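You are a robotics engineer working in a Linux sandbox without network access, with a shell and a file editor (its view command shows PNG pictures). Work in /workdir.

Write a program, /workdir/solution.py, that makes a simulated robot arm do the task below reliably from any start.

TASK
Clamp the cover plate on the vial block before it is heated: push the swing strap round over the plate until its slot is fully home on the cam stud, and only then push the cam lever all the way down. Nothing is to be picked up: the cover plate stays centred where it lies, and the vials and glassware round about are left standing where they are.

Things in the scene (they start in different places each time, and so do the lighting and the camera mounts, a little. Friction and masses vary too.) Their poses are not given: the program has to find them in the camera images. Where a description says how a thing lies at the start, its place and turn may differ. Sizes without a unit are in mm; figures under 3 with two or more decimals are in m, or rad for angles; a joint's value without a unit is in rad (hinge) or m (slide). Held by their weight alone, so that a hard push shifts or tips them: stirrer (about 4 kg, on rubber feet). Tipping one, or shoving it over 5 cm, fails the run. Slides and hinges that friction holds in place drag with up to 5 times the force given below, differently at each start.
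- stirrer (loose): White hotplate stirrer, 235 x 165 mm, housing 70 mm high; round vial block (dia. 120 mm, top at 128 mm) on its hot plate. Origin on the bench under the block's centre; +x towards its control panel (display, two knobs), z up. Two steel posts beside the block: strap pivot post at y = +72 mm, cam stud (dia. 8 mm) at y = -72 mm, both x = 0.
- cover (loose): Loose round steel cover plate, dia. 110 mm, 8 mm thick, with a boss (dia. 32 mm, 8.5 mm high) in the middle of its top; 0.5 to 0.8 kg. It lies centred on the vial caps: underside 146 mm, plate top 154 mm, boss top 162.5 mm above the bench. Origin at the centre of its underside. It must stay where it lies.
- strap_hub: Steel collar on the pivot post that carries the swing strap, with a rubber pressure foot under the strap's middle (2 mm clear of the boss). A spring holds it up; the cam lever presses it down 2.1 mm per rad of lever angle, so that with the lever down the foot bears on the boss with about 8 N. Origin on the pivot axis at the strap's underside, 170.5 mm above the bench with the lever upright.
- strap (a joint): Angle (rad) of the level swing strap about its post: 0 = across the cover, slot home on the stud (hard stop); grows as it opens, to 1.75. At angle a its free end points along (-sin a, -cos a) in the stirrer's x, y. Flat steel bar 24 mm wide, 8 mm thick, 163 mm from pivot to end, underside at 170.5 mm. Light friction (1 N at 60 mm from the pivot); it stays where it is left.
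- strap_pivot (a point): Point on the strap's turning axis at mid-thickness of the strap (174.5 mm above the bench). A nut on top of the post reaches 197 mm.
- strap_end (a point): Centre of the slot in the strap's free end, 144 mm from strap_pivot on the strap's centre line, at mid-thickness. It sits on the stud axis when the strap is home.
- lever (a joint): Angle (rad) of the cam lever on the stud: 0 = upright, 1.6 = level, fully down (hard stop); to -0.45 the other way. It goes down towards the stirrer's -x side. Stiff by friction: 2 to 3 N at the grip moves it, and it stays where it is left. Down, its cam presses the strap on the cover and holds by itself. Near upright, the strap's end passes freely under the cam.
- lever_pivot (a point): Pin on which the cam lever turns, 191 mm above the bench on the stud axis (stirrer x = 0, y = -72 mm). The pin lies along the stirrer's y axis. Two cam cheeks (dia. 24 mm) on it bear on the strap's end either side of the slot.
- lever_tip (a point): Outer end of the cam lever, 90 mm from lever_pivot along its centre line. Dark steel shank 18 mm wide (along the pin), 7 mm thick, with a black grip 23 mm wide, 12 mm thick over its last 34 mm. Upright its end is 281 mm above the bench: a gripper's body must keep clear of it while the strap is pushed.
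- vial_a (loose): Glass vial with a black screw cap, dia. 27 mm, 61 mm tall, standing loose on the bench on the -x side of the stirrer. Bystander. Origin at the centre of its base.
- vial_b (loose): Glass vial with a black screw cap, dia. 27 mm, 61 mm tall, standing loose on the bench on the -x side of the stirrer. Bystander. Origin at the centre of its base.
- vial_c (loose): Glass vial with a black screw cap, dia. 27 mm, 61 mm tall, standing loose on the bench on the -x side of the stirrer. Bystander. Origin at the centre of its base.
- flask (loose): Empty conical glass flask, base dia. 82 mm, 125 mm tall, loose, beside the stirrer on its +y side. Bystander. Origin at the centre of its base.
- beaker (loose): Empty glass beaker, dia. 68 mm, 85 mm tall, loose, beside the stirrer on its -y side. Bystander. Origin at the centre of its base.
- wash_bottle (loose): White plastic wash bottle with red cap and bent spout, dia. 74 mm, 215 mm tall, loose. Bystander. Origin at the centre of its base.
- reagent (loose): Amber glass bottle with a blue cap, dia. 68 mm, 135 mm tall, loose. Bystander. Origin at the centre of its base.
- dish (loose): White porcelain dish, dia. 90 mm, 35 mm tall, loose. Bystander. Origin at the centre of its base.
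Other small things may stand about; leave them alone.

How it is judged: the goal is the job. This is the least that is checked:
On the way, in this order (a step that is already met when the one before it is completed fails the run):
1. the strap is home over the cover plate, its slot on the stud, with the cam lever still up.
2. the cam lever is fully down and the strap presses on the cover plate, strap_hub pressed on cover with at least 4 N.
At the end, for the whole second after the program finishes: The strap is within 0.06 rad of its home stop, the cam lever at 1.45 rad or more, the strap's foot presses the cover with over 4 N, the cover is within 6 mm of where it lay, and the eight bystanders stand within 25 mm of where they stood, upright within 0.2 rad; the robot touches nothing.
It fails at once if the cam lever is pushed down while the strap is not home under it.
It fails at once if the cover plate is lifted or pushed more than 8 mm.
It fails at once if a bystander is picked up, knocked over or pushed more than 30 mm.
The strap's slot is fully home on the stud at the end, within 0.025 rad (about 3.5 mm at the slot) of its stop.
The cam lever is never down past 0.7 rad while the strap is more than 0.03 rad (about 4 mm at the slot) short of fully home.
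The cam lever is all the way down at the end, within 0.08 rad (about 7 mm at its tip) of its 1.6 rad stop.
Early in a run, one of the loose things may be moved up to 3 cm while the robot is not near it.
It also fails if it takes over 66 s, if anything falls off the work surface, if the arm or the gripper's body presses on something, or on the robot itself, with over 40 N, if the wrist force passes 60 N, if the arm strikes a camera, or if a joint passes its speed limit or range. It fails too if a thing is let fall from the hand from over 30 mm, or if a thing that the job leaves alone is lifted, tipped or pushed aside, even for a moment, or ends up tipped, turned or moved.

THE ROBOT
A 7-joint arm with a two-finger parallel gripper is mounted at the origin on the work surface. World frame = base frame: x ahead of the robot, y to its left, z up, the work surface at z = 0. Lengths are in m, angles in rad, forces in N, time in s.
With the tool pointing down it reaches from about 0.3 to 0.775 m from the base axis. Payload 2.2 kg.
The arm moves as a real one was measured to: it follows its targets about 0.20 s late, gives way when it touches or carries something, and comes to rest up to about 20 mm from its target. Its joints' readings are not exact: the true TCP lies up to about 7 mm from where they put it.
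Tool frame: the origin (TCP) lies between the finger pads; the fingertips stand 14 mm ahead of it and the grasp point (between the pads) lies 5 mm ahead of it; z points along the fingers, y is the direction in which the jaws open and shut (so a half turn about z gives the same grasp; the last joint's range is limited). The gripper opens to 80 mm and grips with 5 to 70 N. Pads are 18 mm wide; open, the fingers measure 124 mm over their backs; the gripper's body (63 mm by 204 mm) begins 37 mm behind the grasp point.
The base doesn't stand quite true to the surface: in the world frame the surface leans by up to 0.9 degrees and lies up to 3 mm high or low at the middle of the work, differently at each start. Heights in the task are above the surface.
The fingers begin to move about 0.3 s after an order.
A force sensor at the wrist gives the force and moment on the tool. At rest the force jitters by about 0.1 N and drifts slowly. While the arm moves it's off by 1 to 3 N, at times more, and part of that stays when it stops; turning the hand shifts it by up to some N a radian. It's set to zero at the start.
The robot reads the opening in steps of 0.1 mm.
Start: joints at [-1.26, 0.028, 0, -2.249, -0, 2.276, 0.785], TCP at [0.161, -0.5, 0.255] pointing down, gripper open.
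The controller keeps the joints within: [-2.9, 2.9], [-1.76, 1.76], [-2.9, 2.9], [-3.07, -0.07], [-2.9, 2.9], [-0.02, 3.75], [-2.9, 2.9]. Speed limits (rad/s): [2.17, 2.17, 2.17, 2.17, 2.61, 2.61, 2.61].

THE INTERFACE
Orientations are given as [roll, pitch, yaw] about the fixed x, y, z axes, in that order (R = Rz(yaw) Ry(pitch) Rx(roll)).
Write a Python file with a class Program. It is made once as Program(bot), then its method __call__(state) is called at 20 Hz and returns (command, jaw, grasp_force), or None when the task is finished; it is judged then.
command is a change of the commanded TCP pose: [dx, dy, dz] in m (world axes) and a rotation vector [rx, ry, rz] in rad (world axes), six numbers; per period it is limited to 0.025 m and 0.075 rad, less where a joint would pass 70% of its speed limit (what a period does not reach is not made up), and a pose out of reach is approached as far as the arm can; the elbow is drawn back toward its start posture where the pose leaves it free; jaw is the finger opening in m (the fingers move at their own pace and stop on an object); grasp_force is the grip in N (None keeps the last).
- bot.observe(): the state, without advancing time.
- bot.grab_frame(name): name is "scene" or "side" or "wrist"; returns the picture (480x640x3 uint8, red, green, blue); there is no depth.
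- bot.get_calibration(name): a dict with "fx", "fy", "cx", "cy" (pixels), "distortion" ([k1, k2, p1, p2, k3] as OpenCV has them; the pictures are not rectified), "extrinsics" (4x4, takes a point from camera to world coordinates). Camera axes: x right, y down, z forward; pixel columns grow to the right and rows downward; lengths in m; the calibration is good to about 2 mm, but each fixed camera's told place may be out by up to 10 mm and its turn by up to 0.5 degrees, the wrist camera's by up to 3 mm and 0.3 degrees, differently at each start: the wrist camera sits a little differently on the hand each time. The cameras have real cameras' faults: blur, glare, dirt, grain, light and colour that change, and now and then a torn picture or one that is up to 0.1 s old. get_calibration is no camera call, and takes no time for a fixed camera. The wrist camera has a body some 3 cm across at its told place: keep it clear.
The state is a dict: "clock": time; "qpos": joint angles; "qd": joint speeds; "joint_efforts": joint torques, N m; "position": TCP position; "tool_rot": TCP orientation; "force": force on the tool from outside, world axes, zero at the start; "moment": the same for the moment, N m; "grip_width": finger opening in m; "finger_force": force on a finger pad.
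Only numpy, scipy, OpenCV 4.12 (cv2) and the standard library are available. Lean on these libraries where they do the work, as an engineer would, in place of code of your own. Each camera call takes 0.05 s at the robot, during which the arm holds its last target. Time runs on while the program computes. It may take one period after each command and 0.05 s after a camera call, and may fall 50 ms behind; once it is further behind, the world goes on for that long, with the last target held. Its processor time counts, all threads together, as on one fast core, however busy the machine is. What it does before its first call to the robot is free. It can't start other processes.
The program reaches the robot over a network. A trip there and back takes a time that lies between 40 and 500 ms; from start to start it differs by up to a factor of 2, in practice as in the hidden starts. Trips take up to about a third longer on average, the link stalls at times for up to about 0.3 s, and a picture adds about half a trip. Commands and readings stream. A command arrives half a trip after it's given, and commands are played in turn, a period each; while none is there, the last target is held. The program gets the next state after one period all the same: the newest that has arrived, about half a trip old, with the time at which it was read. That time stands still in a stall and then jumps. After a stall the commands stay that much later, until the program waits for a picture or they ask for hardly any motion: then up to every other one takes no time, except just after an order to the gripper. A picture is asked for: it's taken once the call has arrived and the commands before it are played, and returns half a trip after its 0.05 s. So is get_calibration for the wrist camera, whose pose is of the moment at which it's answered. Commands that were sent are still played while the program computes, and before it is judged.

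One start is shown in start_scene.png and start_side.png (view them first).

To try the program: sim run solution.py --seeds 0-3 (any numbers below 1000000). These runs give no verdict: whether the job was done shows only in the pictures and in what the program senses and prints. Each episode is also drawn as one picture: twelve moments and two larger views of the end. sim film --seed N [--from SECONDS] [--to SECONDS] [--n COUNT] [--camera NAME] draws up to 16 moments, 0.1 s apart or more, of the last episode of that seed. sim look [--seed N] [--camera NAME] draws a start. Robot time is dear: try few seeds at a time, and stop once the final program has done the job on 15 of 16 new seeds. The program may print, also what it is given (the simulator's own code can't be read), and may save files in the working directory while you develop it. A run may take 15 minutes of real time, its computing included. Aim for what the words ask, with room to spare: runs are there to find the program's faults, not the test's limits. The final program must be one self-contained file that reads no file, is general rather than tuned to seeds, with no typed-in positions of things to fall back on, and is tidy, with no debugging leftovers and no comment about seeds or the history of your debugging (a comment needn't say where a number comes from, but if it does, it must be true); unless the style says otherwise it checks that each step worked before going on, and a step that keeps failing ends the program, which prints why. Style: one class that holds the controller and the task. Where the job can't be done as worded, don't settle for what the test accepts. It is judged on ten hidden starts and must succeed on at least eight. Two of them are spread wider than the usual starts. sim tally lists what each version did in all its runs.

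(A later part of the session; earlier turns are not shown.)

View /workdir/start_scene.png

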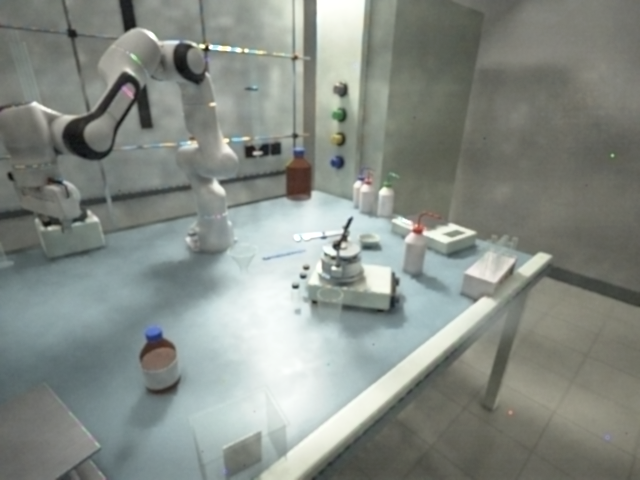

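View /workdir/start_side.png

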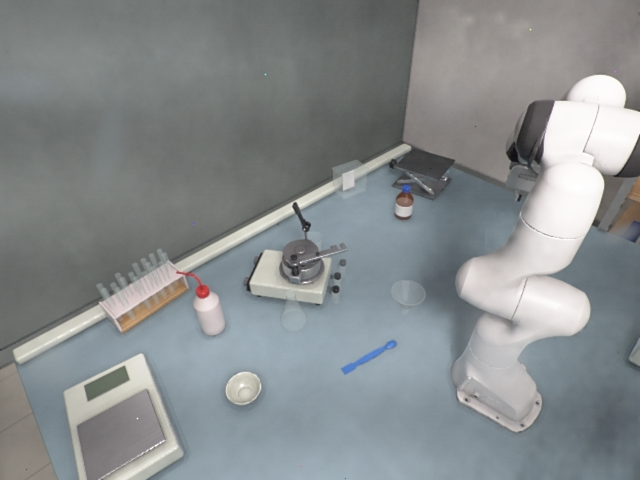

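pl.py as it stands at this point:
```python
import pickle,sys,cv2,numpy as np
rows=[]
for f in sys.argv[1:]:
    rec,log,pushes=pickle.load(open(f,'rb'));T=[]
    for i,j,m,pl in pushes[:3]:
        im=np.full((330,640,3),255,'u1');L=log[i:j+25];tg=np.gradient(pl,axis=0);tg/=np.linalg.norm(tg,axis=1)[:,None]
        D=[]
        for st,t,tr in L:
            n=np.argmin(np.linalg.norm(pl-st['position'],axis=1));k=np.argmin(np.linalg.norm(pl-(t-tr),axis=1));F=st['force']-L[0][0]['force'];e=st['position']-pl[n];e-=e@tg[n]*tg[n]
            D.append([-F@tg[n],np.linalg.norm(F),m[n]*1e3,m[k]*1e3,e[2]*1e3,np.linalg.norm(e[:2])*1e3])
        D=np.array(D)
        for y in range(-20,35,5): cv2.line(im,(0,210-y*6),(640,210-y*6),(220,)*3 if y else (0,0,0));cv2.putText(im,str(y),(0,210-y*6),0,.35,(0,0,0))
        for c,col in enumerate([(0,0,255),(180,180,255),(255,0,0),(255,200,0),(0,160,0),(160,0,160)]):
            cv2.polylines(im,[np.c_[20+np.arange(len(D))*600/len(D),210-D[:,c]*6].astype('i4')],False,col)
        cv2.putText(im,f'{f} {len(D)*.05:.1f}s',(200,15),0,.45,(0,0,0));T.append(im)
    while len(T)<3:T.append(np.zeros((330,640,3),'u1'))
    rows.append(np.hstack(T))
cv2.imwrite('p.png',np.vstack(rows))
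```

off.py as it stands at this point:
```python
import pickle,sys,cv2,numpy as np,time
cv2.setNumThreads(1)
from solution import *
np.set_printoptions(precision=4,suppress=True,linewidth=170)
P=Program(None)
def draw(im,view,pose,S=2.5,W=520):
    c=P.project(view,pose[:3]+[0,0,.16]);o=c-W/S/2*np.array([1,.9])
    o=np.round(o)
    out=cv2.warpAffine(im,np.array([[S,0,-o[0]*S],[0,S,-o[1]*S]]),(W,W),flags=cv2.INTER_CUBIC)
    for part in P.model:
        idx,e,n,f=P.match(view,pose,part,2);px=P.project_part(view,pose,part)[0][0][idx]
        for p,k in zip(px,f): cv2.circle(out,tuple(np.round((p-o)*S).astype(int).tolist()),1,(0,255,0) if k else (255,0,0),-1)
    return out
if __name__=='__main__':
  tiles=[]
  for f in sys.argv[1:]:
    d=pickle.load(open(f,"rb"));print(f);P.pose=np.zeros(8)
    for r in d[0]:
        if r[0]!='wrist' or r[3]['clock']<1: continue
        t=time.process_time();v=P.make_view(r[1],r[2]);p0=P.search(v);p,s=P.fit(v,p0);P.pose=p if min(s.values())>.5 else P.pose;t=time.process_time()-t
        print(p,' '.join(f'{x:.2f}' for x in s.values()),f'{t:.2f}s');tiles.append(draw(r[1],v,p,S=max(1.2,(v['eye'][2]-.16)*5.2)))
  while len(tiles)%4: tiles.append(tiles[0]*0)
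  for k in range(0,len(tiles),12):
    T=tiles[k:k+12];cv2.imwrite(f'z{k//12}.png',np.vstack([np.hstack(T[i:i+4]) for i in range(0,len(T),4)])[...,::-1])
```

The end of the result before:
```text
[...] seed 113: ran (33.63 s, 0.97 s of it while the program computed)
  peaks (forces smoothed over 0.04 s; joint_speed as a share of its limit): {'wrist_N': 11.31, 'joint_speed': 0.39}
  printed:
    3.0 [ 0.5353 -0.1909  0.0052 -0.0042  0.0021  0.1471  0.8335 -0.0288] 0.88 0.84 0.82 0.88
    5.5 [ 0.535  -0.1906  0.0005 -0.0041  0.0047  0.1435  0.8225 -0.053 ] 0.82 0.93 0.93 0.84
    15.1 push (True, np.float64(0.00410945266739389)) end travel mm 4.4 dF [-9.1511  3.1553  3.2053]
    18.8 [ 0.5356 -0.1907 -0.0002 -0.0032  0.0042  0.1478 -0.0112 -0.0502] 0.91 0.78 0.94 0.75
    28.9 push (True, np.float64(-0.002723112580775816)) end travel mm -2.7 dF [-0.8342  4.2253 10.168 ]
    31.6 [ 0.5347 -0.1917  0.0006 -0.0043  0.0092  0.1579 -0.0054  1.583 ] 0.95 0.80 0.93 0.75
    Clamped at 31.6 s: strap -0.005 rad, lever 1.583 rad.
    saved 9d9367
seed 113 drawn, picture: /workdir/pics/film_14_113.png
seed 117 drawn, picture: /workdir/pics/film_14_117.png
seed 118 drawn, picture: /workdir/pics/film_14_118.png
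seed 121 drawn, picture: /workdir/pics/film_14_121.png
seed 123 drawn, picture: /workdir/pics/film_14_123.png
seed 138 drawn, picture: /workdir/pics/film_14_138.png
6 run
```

```bash
cd /workdir; python3 pl.py data/r_{b70580,544070,f5c928,01d119,34f112,9d9367}.pkl; python3 off.py data/r_{01d119,544070}.pkl >/dev/null
```

View /workdir/z0.png

View /workdir/p.png

View /workdir/pics/film_14_118.png

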